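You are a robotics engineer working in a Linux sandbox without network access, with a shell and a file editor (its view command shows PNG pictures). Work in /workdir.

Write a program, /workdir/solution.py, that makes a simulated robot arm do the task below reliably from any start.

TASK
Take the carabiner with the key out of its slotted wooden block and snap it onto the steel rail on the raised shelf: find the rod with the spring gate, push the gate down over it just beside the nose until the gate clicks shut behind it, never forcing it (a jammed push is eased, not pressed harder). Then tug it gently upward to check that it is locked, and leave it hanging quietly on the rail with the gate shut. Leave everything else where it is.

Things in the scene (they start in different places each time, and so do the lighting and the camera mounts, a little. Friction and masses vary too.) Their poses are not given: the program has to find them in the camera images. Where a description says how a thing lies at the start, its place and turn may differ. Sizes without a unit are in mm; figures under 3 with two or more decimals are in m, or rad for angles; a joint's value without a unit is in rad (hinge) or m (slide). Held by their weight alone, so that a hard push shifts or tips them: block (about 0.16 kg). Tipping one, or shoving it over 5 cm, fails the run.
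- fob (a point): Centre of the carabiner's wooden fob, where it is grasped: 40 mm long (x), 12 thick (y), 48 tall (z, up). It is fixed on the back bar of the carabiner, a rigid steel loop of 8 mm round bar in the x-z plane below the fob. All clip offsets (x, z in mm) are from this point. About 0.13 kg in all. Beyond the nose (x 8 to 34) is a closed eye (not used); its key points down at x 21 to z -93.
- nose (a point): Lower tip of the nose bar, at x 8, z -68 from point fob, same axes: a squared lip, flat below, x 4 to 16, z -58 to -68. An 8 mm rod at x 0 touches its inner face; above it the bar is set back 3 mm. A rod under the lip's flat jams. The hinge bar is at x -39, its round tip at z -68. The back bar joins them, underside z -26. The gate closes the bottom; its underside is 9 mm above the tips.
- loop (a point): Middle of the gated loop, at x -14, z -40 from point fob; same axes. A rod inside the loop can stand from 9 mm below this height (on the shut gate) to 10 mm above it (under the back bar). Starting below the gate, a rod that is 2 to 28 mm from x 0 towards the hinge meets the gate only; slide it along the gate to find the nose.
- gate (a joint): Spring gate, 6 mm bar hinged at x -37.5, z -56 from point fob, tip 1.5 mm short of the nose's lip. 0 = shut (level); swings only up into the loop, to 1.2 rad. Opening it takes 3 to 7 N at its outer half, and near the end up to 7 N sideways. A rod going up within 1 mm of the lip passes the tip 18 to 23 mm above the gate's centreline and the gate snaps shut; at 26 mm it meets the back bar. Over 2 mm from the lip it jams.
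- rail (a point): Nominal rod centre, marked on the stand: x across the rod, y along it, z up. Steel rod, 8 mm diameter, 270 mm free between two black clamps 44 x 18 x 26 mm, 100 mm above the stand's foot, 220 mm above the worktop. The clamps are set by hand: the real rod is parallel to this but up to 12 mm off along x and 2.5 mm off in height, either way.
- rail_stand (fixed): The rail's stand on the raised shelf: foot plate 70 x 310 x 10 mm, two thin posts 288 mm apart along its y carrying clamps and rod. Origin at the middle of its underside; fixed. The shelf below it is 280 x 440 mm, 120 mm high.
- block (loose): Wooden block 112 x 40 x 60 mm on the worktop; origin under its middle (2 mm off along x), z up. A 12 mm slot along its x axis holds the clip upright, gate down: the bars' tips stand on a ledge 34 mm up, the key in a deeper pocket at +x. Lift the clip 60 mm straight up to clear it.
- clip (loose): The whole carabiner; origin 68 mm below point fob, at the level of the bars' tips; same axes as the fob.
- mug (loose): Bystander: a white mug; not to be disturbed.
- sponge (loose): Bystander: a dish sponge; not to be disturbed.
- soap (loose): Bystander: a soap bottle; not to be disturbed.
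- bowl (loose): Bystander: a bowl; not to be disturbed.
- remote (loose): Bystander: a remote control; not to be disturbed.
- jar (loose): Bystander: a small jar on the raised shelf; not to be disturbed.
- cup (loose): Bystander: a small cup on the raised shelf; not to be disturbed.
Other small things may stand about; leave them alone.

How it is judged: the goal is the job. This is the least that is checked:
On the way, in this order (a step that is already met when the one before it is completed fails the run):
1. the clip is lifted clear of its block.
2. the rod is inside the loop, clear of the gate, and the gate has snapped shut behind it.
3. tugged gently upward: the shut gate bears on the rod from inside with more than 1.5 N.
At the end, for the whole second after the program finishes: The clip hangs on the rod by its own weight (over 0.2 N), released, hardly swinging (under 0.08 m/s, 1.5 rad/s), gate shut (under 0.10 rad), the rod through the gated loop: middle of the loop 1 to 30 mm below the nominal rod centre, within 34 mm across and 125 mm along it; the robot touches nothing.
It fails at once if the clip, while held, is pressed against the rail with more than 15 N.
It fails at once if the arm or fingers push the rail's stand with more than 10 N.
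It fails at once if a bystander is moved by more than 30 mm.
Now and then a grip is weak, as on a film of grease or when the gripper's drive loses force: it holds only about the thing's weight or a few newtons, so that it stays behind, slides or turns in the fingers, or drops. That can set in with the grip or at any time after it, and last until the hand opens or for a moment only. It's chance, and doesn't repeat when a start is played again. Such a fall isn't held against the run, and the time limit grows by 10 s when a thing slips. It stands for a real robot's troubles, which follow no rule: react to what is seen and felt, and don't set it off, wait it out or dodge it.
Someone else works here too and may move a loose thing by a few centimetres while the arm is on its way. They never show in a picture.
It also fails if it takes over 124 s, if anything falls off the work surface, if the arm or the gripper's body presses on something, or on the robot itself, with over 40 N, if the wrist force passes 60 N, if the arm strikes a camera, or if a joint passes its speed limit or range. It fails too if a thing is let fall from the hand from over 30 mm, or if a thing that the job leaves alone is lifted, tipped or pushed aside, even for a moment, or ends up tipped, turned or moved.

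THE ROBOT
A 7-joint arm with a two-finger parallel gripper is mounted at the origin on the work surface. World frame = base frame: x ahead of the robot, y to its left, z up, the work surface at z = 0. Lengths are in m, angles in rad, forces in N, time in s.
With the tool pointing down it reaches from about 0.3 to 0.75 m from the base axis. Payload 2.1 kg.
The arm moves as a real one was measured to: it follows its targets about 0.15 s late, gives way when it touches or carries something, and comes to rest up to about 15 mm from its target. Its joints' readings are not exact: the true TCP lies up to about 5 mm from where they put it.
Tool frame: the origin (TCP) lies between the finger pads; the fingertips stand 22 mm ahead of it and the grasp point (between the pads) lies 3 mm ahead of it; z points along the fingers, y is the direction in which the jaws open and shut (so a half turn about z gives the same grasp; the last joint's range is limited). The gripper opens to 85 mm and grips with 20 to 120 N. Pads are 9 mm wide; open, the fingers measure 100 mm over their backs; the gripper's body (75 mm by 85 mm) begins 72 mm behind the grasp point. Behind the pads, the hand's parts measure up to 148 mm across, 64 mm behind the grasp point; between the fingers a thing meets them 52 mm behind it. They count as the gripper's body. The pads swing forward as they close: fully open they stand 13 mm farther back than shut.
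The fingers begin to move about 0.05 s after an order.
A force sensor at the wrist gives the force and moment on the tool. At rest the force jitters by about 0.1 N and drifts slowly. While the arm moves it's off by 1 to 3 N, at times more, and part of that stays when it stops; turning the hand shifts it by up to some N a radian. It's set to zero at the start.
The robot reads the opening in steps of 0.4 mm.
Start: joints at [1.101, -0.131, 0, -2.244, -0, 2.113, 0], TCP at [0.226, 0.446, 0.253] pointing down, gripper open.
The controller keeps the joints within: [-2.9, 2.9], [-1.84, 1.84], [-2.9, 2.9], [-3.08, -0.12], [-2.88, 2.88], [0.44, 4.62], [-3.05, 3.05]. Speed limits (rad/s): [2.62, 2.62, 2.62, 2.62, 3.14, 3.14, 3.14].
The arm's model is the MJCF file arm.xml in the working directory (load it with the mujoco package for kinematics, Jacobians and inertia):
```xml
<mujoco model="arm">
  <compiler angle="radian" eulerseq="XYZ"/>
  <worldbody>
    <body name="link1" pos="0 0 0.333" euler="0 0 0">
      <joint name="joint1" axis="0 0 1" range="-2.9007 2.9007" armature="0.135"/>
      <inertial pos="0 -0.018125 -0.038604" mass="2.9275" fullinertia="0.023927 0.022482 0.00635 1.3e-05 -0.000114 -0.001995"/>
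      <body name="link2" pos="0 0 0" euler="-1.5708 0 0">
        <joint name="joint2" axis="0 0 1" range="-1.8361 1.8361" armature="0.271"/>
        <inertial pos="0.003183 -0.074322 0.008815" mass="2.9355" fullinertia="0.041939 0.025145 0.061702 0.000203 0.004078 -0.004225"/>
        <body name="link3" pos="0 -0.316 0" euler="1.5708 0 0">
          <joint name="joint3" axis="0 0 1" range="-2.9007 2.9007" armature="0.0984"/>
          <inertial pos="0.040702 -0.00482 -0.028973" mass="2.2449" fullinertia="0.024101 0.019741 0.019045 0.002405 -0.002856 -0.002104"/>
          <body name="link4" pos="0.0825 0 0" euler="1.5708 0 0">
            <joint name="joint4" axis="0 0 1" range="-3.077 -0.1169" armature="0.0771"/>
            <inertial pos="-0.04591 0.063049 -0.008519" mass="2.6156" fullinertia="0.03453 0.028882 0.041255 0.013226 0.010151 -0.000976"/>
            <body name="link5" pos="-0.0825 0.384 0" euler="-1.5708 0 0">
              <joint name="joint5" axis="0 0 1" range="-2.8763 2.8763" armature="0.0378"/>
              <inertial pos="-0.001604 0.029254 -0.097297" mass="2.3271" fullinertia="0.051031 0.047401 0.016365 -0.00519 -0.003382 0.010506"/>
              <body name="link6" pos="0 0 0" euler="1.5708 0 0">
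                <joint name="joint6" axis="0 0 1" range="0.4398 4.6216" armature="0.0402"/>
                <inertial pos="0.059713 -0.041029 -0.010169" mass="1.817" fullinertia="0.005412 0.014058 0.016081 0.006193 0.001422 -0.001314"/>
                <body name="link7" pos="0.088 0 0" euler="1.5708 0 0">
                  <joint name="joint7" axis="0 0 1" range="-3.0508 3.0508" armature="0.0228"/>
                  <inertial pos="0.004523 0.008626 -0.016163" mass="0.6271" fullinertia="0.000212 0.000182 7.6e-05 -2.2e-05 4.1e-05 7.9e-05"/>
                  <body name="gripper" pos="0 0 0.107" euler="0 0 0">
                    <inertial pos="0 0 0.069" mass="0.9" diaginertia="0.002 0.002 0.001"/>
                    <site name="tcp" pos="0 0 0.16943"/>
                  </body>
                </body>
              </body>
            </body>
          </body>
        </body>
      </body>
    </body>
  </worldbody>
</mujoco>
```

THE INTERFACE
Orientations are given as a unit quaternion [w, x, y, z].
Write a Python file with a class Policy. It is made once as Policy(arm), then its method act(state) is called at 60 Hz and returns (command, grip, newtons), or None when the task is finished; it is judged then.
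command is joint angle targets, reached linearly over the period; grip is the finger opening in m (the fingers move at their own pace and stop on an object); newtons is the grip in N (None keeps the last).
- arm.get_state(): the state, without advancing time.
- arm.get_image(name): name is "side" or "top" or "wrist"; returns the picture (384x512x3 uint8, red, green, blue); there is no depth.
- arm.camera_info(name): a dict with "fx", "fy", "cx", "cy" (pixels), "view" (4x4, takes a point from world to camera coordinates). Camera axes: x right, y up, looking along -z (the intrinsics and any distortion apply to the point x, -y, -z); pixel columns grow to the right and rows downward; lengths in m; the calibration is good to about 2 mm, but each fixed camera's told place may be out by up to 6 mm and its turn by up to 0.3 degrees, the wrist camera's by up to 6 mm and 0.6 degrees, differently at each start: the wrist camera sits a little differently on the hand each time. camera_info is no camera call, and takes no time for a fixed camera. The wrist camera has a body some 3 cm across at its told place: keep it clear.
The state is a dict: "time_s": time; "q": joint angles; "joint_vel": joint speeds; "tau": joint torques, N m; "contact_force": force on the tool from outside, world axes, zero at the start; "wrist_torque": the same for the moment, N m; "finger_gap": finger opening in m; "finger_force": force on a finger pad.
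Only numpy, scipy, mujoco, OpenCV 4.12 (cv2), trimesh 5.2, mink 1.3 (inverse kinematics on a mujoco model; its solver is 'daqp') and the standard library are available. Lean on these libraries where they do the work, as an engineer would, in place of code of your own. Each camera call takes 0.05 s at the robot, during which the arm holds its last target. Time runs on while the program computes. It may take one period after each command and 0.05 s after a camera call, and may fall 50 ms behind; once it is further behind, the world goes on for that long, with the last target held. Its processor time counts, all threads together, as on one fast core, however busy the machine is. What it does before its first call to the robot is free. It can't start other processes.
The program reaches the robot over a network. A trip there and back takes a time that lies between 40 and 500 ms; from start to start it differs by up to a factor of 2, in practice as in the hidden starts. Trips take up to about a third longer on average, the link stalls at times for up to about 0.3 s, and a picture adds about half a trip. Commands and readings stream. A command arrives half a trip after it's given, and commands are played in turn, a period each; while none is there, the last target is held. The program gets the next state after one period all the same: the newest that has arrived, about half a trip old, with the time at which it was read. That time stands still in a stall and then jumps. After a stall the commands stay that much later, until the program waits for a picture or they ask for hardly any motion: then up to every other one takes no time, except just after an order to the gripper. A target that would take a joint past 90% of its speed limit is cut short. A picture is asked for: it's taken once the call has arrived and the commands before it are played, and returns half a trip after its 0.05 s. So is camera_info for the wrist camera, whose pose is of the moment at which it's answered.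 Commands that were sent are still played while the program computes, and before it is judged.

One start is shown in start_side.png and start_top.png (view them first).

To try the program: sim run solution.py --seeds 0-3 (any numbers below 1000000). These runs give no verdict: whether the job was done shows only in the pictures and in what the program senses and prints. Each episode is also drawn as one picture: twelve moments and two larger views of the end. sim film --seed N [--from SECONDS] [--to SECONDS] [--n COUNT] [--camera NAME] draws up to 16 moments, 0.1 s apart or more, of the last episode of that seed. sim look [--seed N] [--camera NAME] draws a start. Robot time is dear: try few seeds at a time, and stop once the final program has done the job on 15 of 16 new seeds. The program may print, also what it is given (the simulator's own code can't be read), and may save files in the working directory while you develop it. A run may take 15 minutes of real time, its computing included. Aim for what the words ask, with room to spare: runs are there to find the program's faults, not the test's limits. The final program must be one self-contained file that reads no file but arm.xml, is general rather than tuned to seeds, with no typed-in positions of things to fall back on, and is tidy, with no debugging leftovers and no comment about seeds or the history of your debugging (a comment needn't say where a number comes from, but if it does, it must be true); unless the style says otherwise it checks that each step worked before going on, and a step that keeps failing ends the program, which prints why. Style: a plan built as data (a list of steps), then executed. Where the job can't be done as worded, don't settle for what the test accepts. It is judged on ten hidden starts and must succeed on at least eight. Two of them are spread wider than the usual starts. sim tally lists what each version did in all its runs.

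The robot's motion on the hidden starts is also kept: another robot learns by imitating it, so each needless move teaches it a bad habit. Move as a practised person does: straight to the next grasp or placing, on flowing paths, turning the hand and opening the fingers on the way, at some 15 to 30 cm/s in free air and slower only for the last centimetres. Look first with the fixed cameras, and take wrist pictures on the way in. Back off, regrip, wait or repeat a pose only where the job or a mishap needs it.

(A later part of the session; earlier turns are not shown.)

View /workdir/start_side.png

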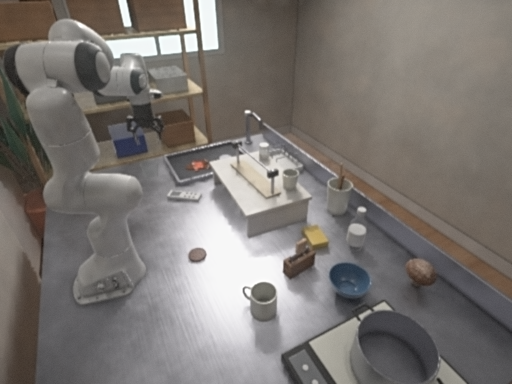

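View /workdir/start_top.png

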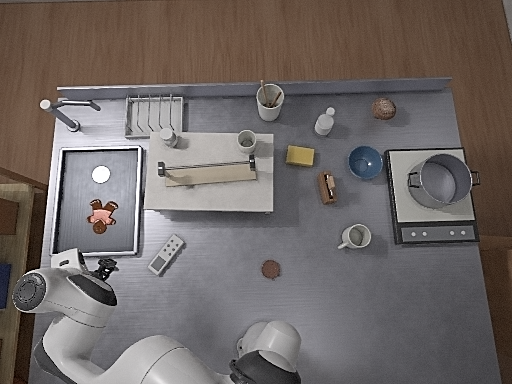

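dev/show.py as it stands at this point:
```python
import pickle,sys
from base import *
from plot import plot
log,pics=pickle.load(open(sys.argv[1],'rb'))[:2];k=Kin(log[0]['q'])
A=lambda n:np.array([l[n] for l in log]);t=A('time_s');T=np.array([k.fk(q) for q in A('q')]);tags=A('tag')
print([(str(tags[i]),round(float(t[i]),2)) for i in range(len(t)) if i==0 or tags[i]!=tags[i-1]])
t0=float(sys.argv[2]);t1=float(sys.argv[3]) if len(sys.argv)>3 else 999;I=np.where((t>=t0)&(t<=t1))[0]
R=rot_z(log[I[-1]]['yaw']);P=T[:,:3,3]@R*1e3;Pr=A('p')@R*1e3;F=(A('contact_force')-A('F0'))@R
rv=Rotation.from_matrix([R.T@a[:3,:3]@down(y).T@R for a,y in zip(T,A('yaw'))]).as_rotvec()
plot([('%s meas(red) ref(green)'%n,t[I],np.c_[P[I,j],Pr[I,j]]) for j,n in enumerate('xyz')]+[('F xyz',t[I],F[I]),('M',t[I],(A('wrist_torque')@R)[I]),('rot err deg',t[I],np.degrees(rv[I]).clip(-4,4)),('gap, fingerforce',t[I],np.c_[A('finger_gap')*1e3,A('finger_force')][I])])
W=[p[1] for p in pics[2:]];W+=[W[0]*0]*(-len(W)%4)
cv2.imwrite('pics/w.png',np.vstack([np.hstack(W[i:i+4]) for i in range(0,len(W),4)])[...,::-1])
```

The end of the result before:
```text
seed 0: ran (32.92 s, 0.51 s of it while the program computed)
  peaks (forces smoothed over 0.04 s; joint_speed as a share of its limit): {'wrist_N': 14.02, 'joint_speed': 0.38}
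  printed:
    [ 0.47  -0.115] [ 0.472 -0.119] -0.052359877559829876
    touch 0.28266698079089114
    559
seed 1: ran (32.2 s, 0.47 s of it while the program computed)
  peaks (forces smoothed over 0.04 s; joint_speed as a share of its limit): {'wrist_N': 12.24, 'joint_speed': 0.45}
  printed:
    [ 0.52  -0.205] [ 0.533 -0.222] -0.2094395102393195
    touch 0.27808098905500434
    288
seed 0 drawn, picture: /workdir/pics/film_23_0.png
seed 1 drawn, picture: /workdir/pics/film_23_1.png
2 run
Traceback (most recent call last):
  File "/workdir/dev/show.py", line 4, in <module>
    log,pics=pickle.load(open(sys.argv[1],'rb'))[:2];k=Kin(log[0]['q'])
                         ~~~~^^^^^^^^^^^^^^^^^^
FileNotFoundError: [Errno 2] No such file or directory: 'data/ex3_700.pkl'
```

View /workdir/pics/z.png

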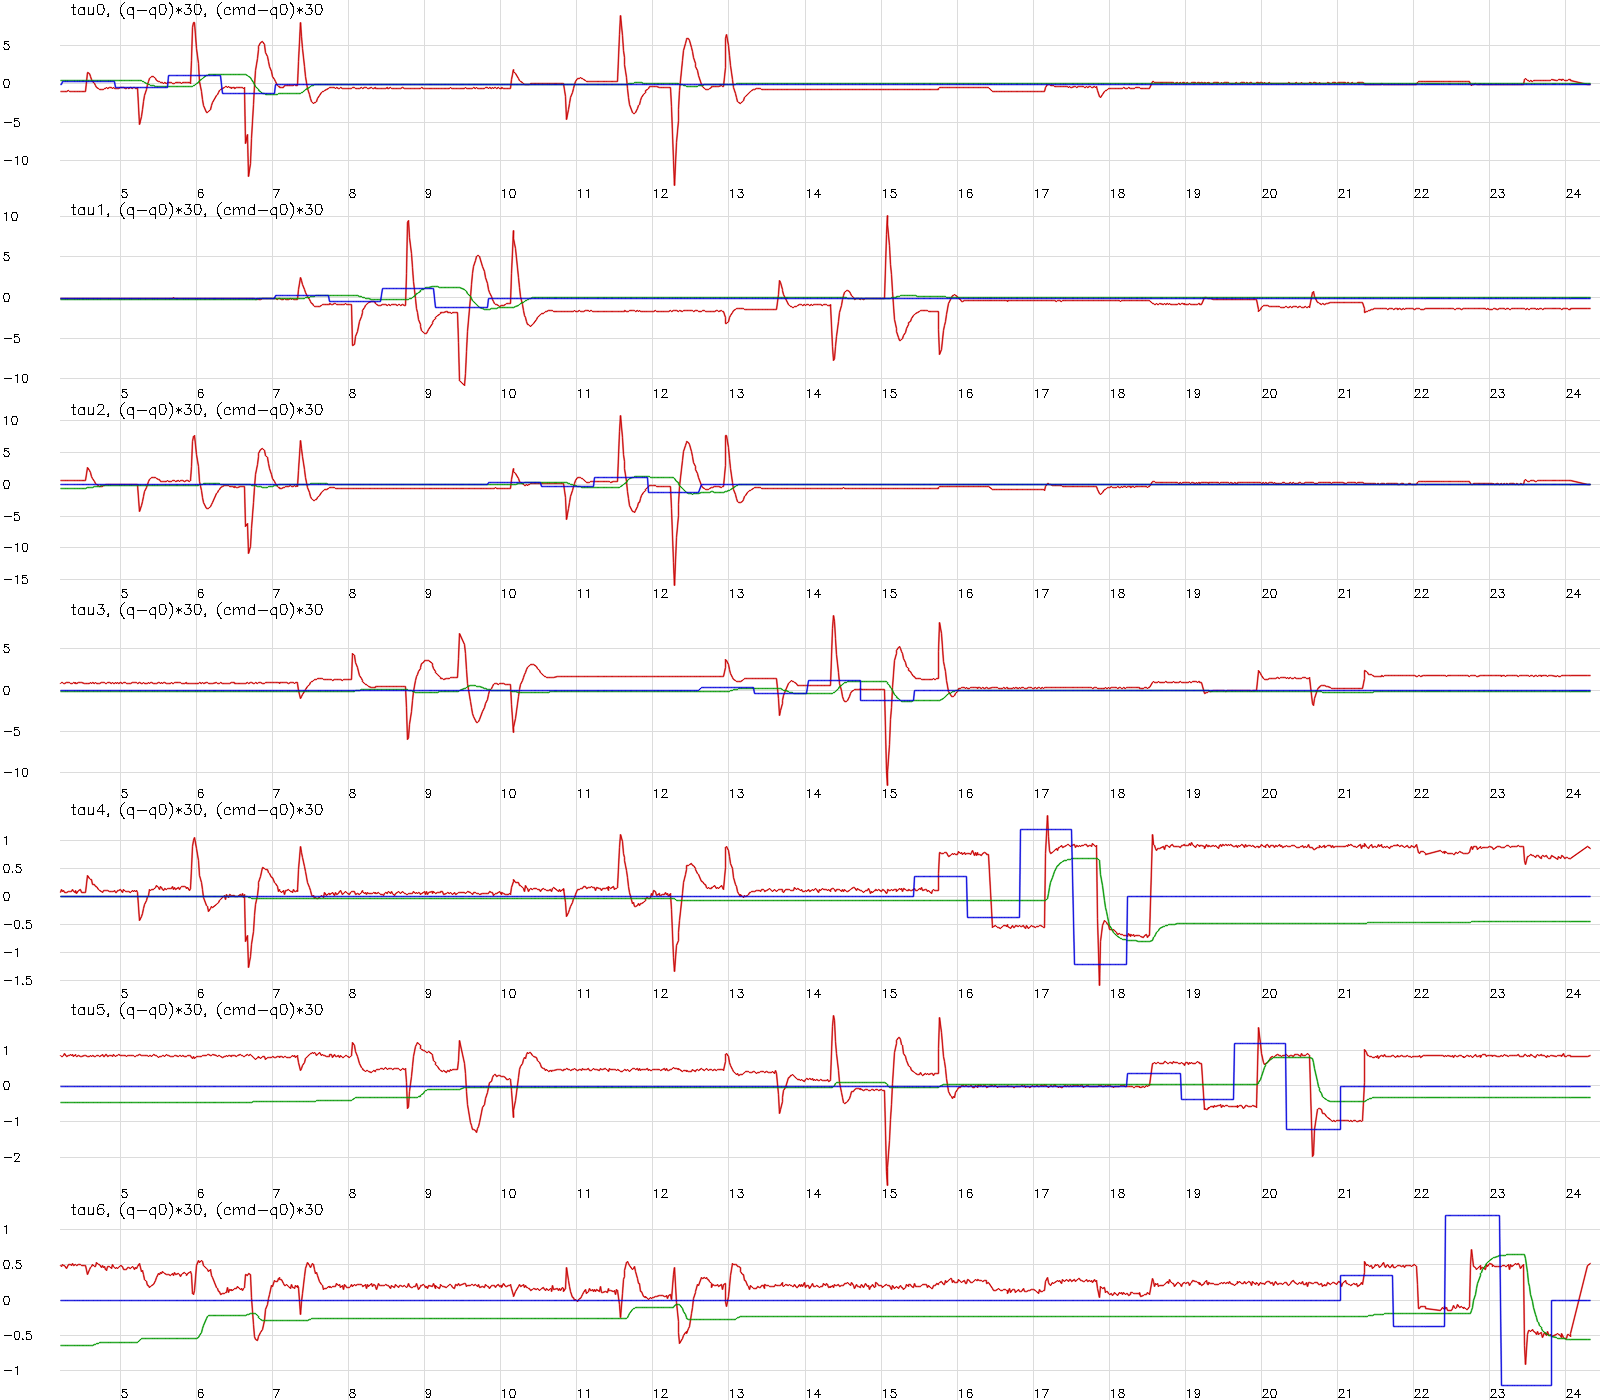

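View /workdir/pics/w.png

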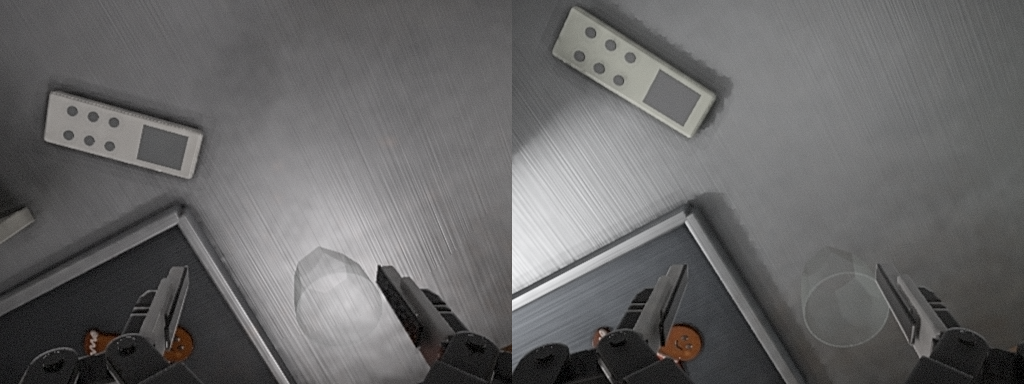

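```bash
cd /workdir; python dev/show.py data/ex3_559.pkl 4.5
```

View /workdir/pics/z.png

View /workdir/pics/w.png

View /workdir/pics/film_23_1.png

```text
[('go', 0.0), ('down', 4.76), ('lift', 6.81), ('carry', 8.22), ('touch', 11.82), ('slide', 14.76), ('push', 17.68), ('tug', 21.83), ('seat', 25.04), ('up', 28.72)]
```

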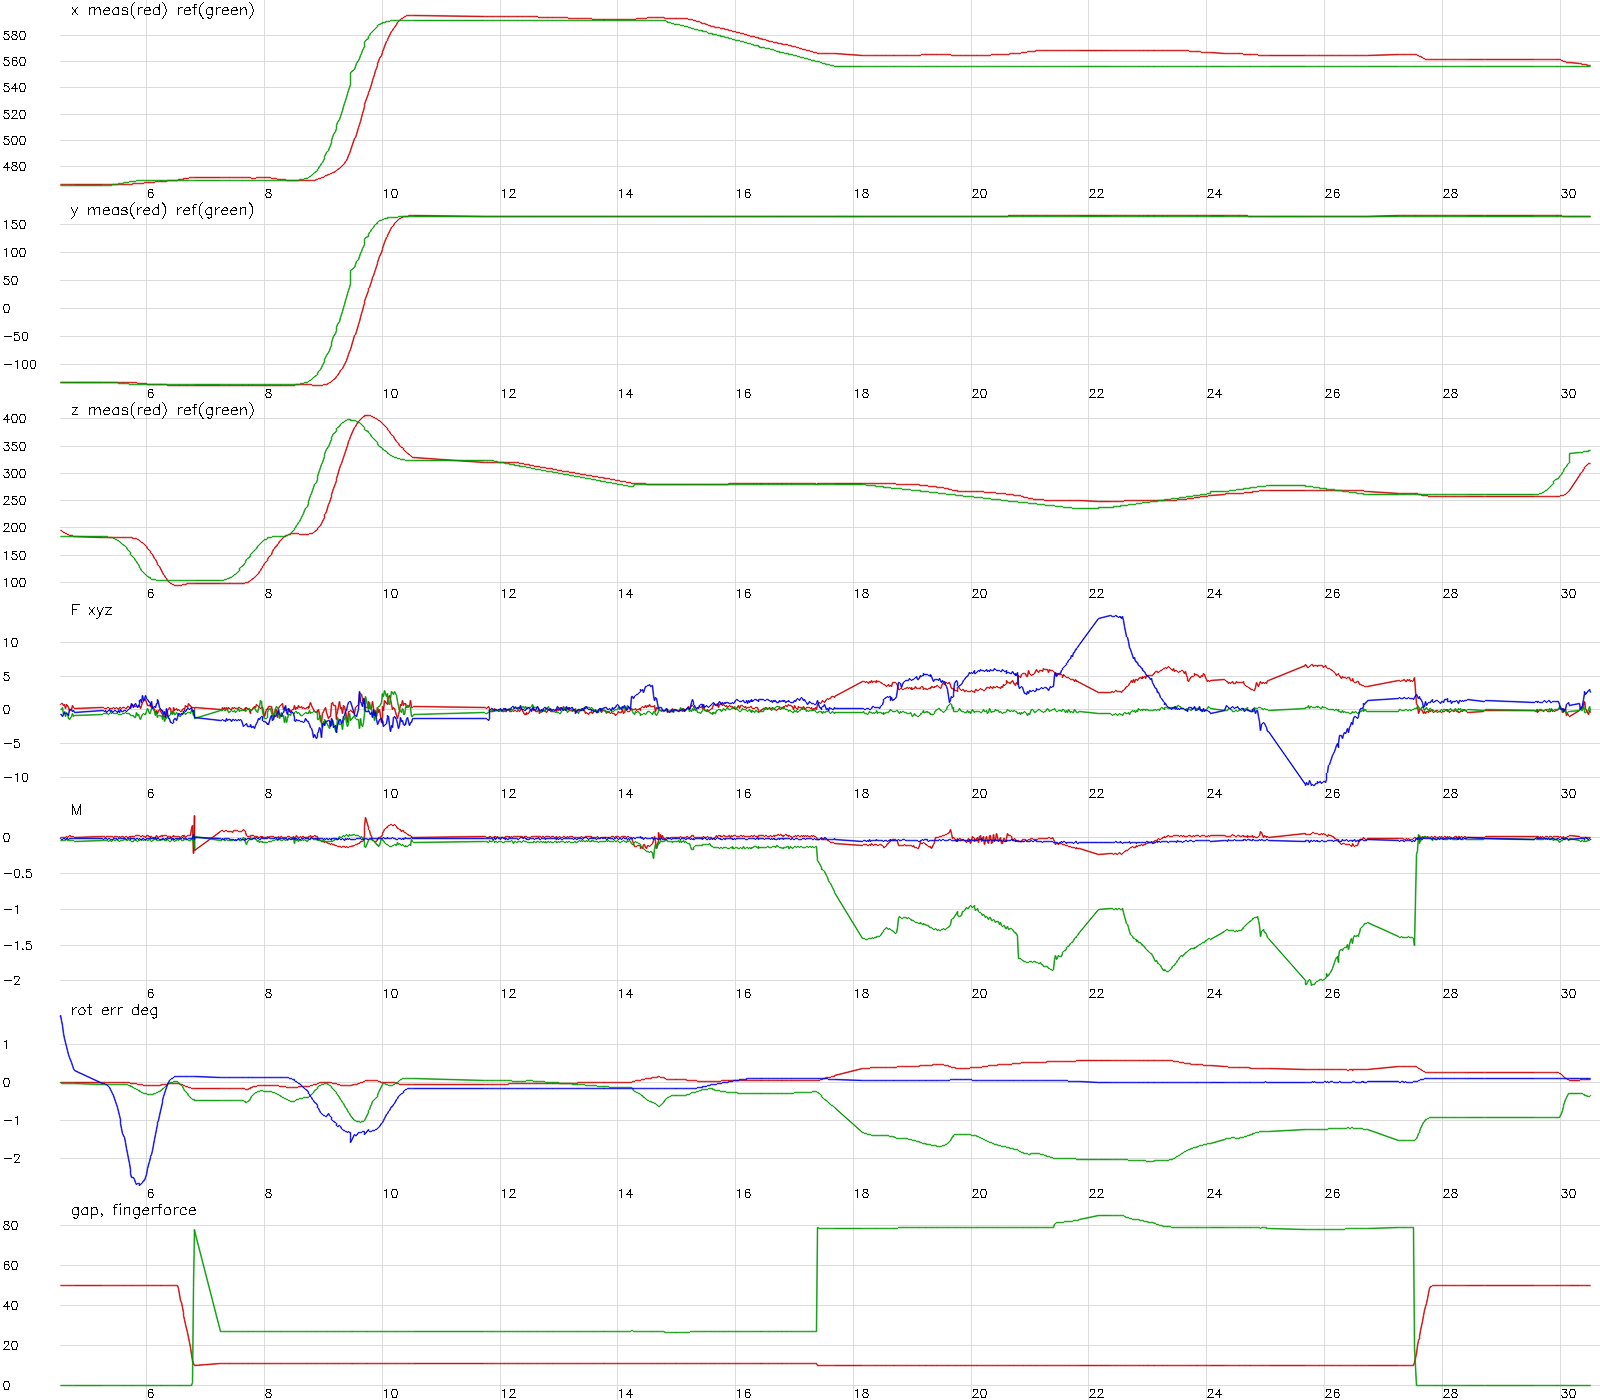

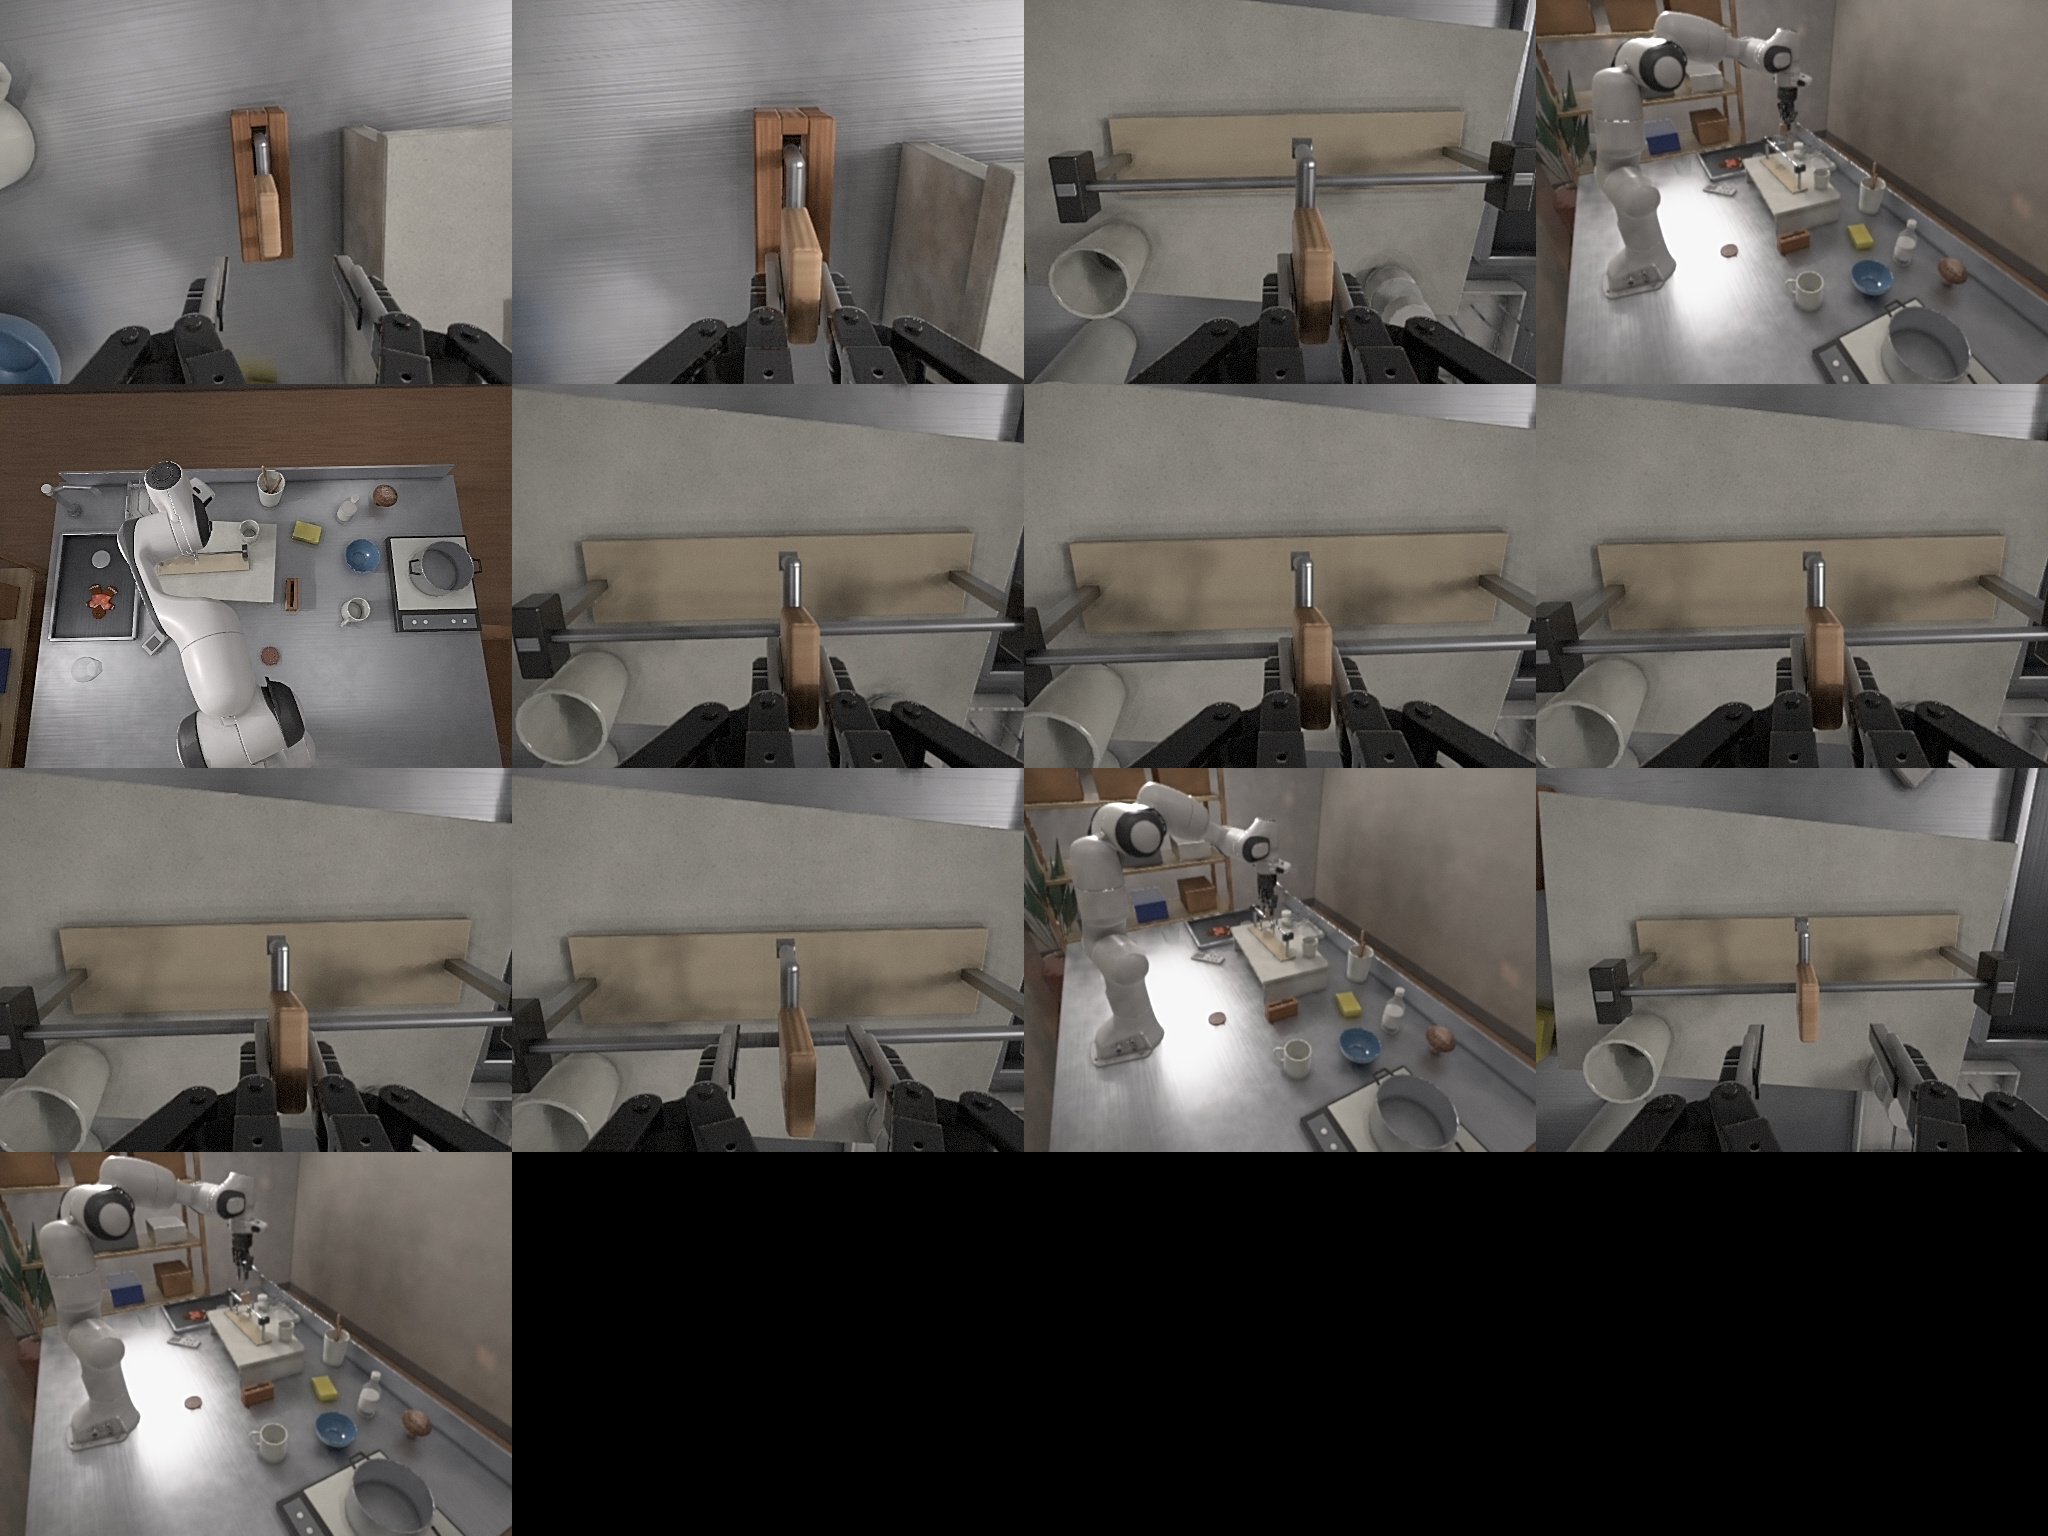

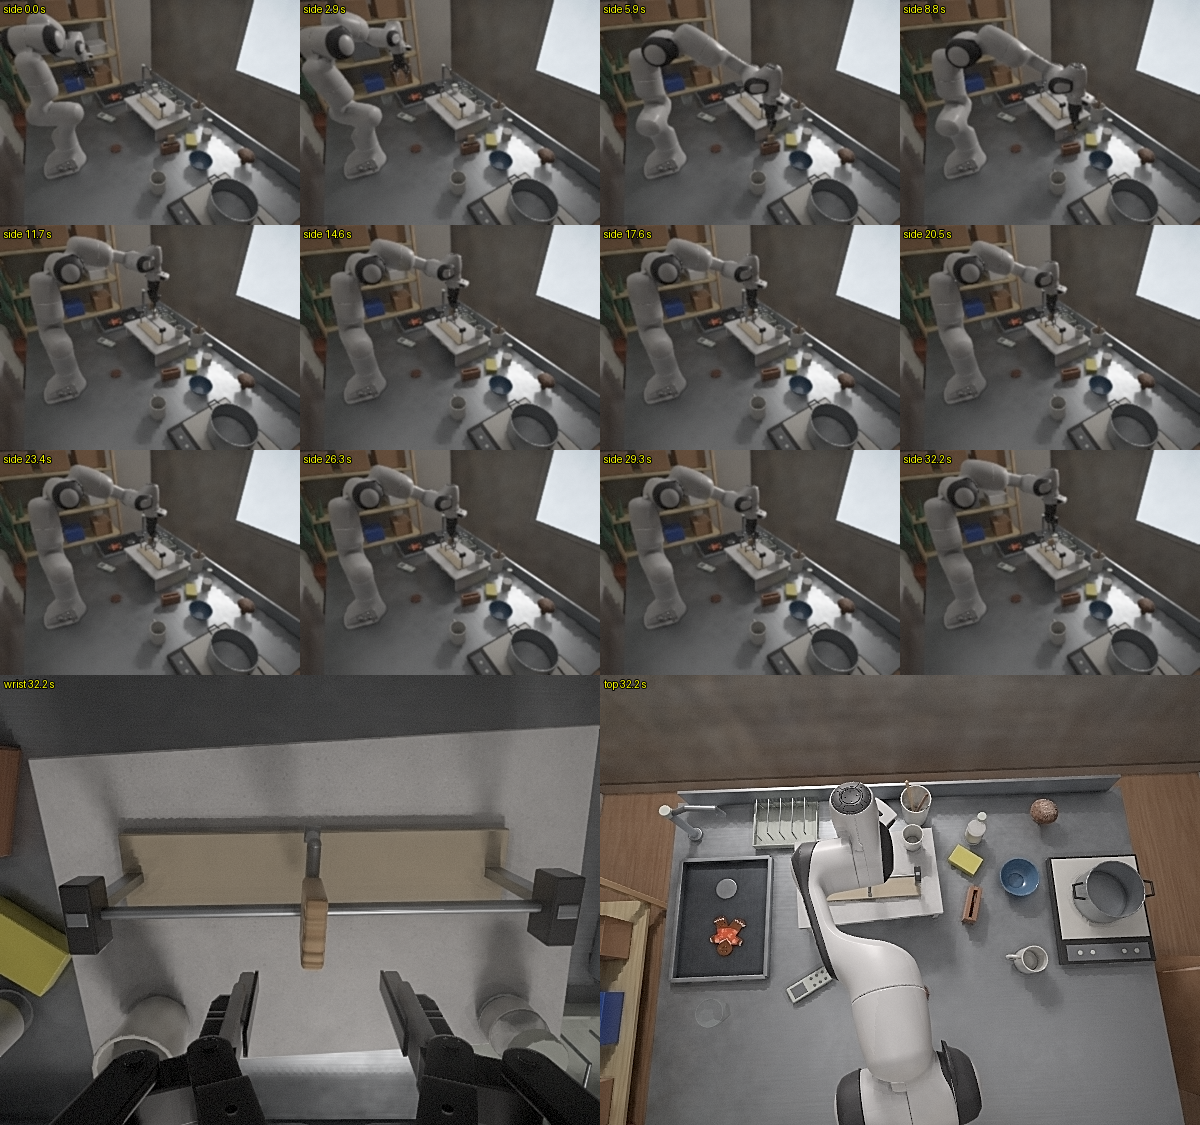

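```bash
cd /workdir; python dev/show.py data/ex3_559.pkl 12.5 28; cp pics/z.png pics/z2.png;  python dev/show.py data/ex3_288.pkl 12.5 28
```

View /workdir/pics/z2.png

View /workdir/pics/z.png

View /workdir/pics/w.png

```text
[('go', 0.0), ('down', 4.76), ('lift', 6.81), ('carry', 8.22), ('touch', 11.82), ('slide', 14.76), ('push', 17.68), ('tug', 21.83), ('seat', 25.04), ('up', 28.72)]
[('go', 0.0), ('down', 4.92), ('lift', 6.94), ('carry', 8.38), ('touch', 12.07), ('slide', 15.26), ('push', 16.74), ('tug', 20.86), ('seat', 24.07), ('up', 27.99)]
```

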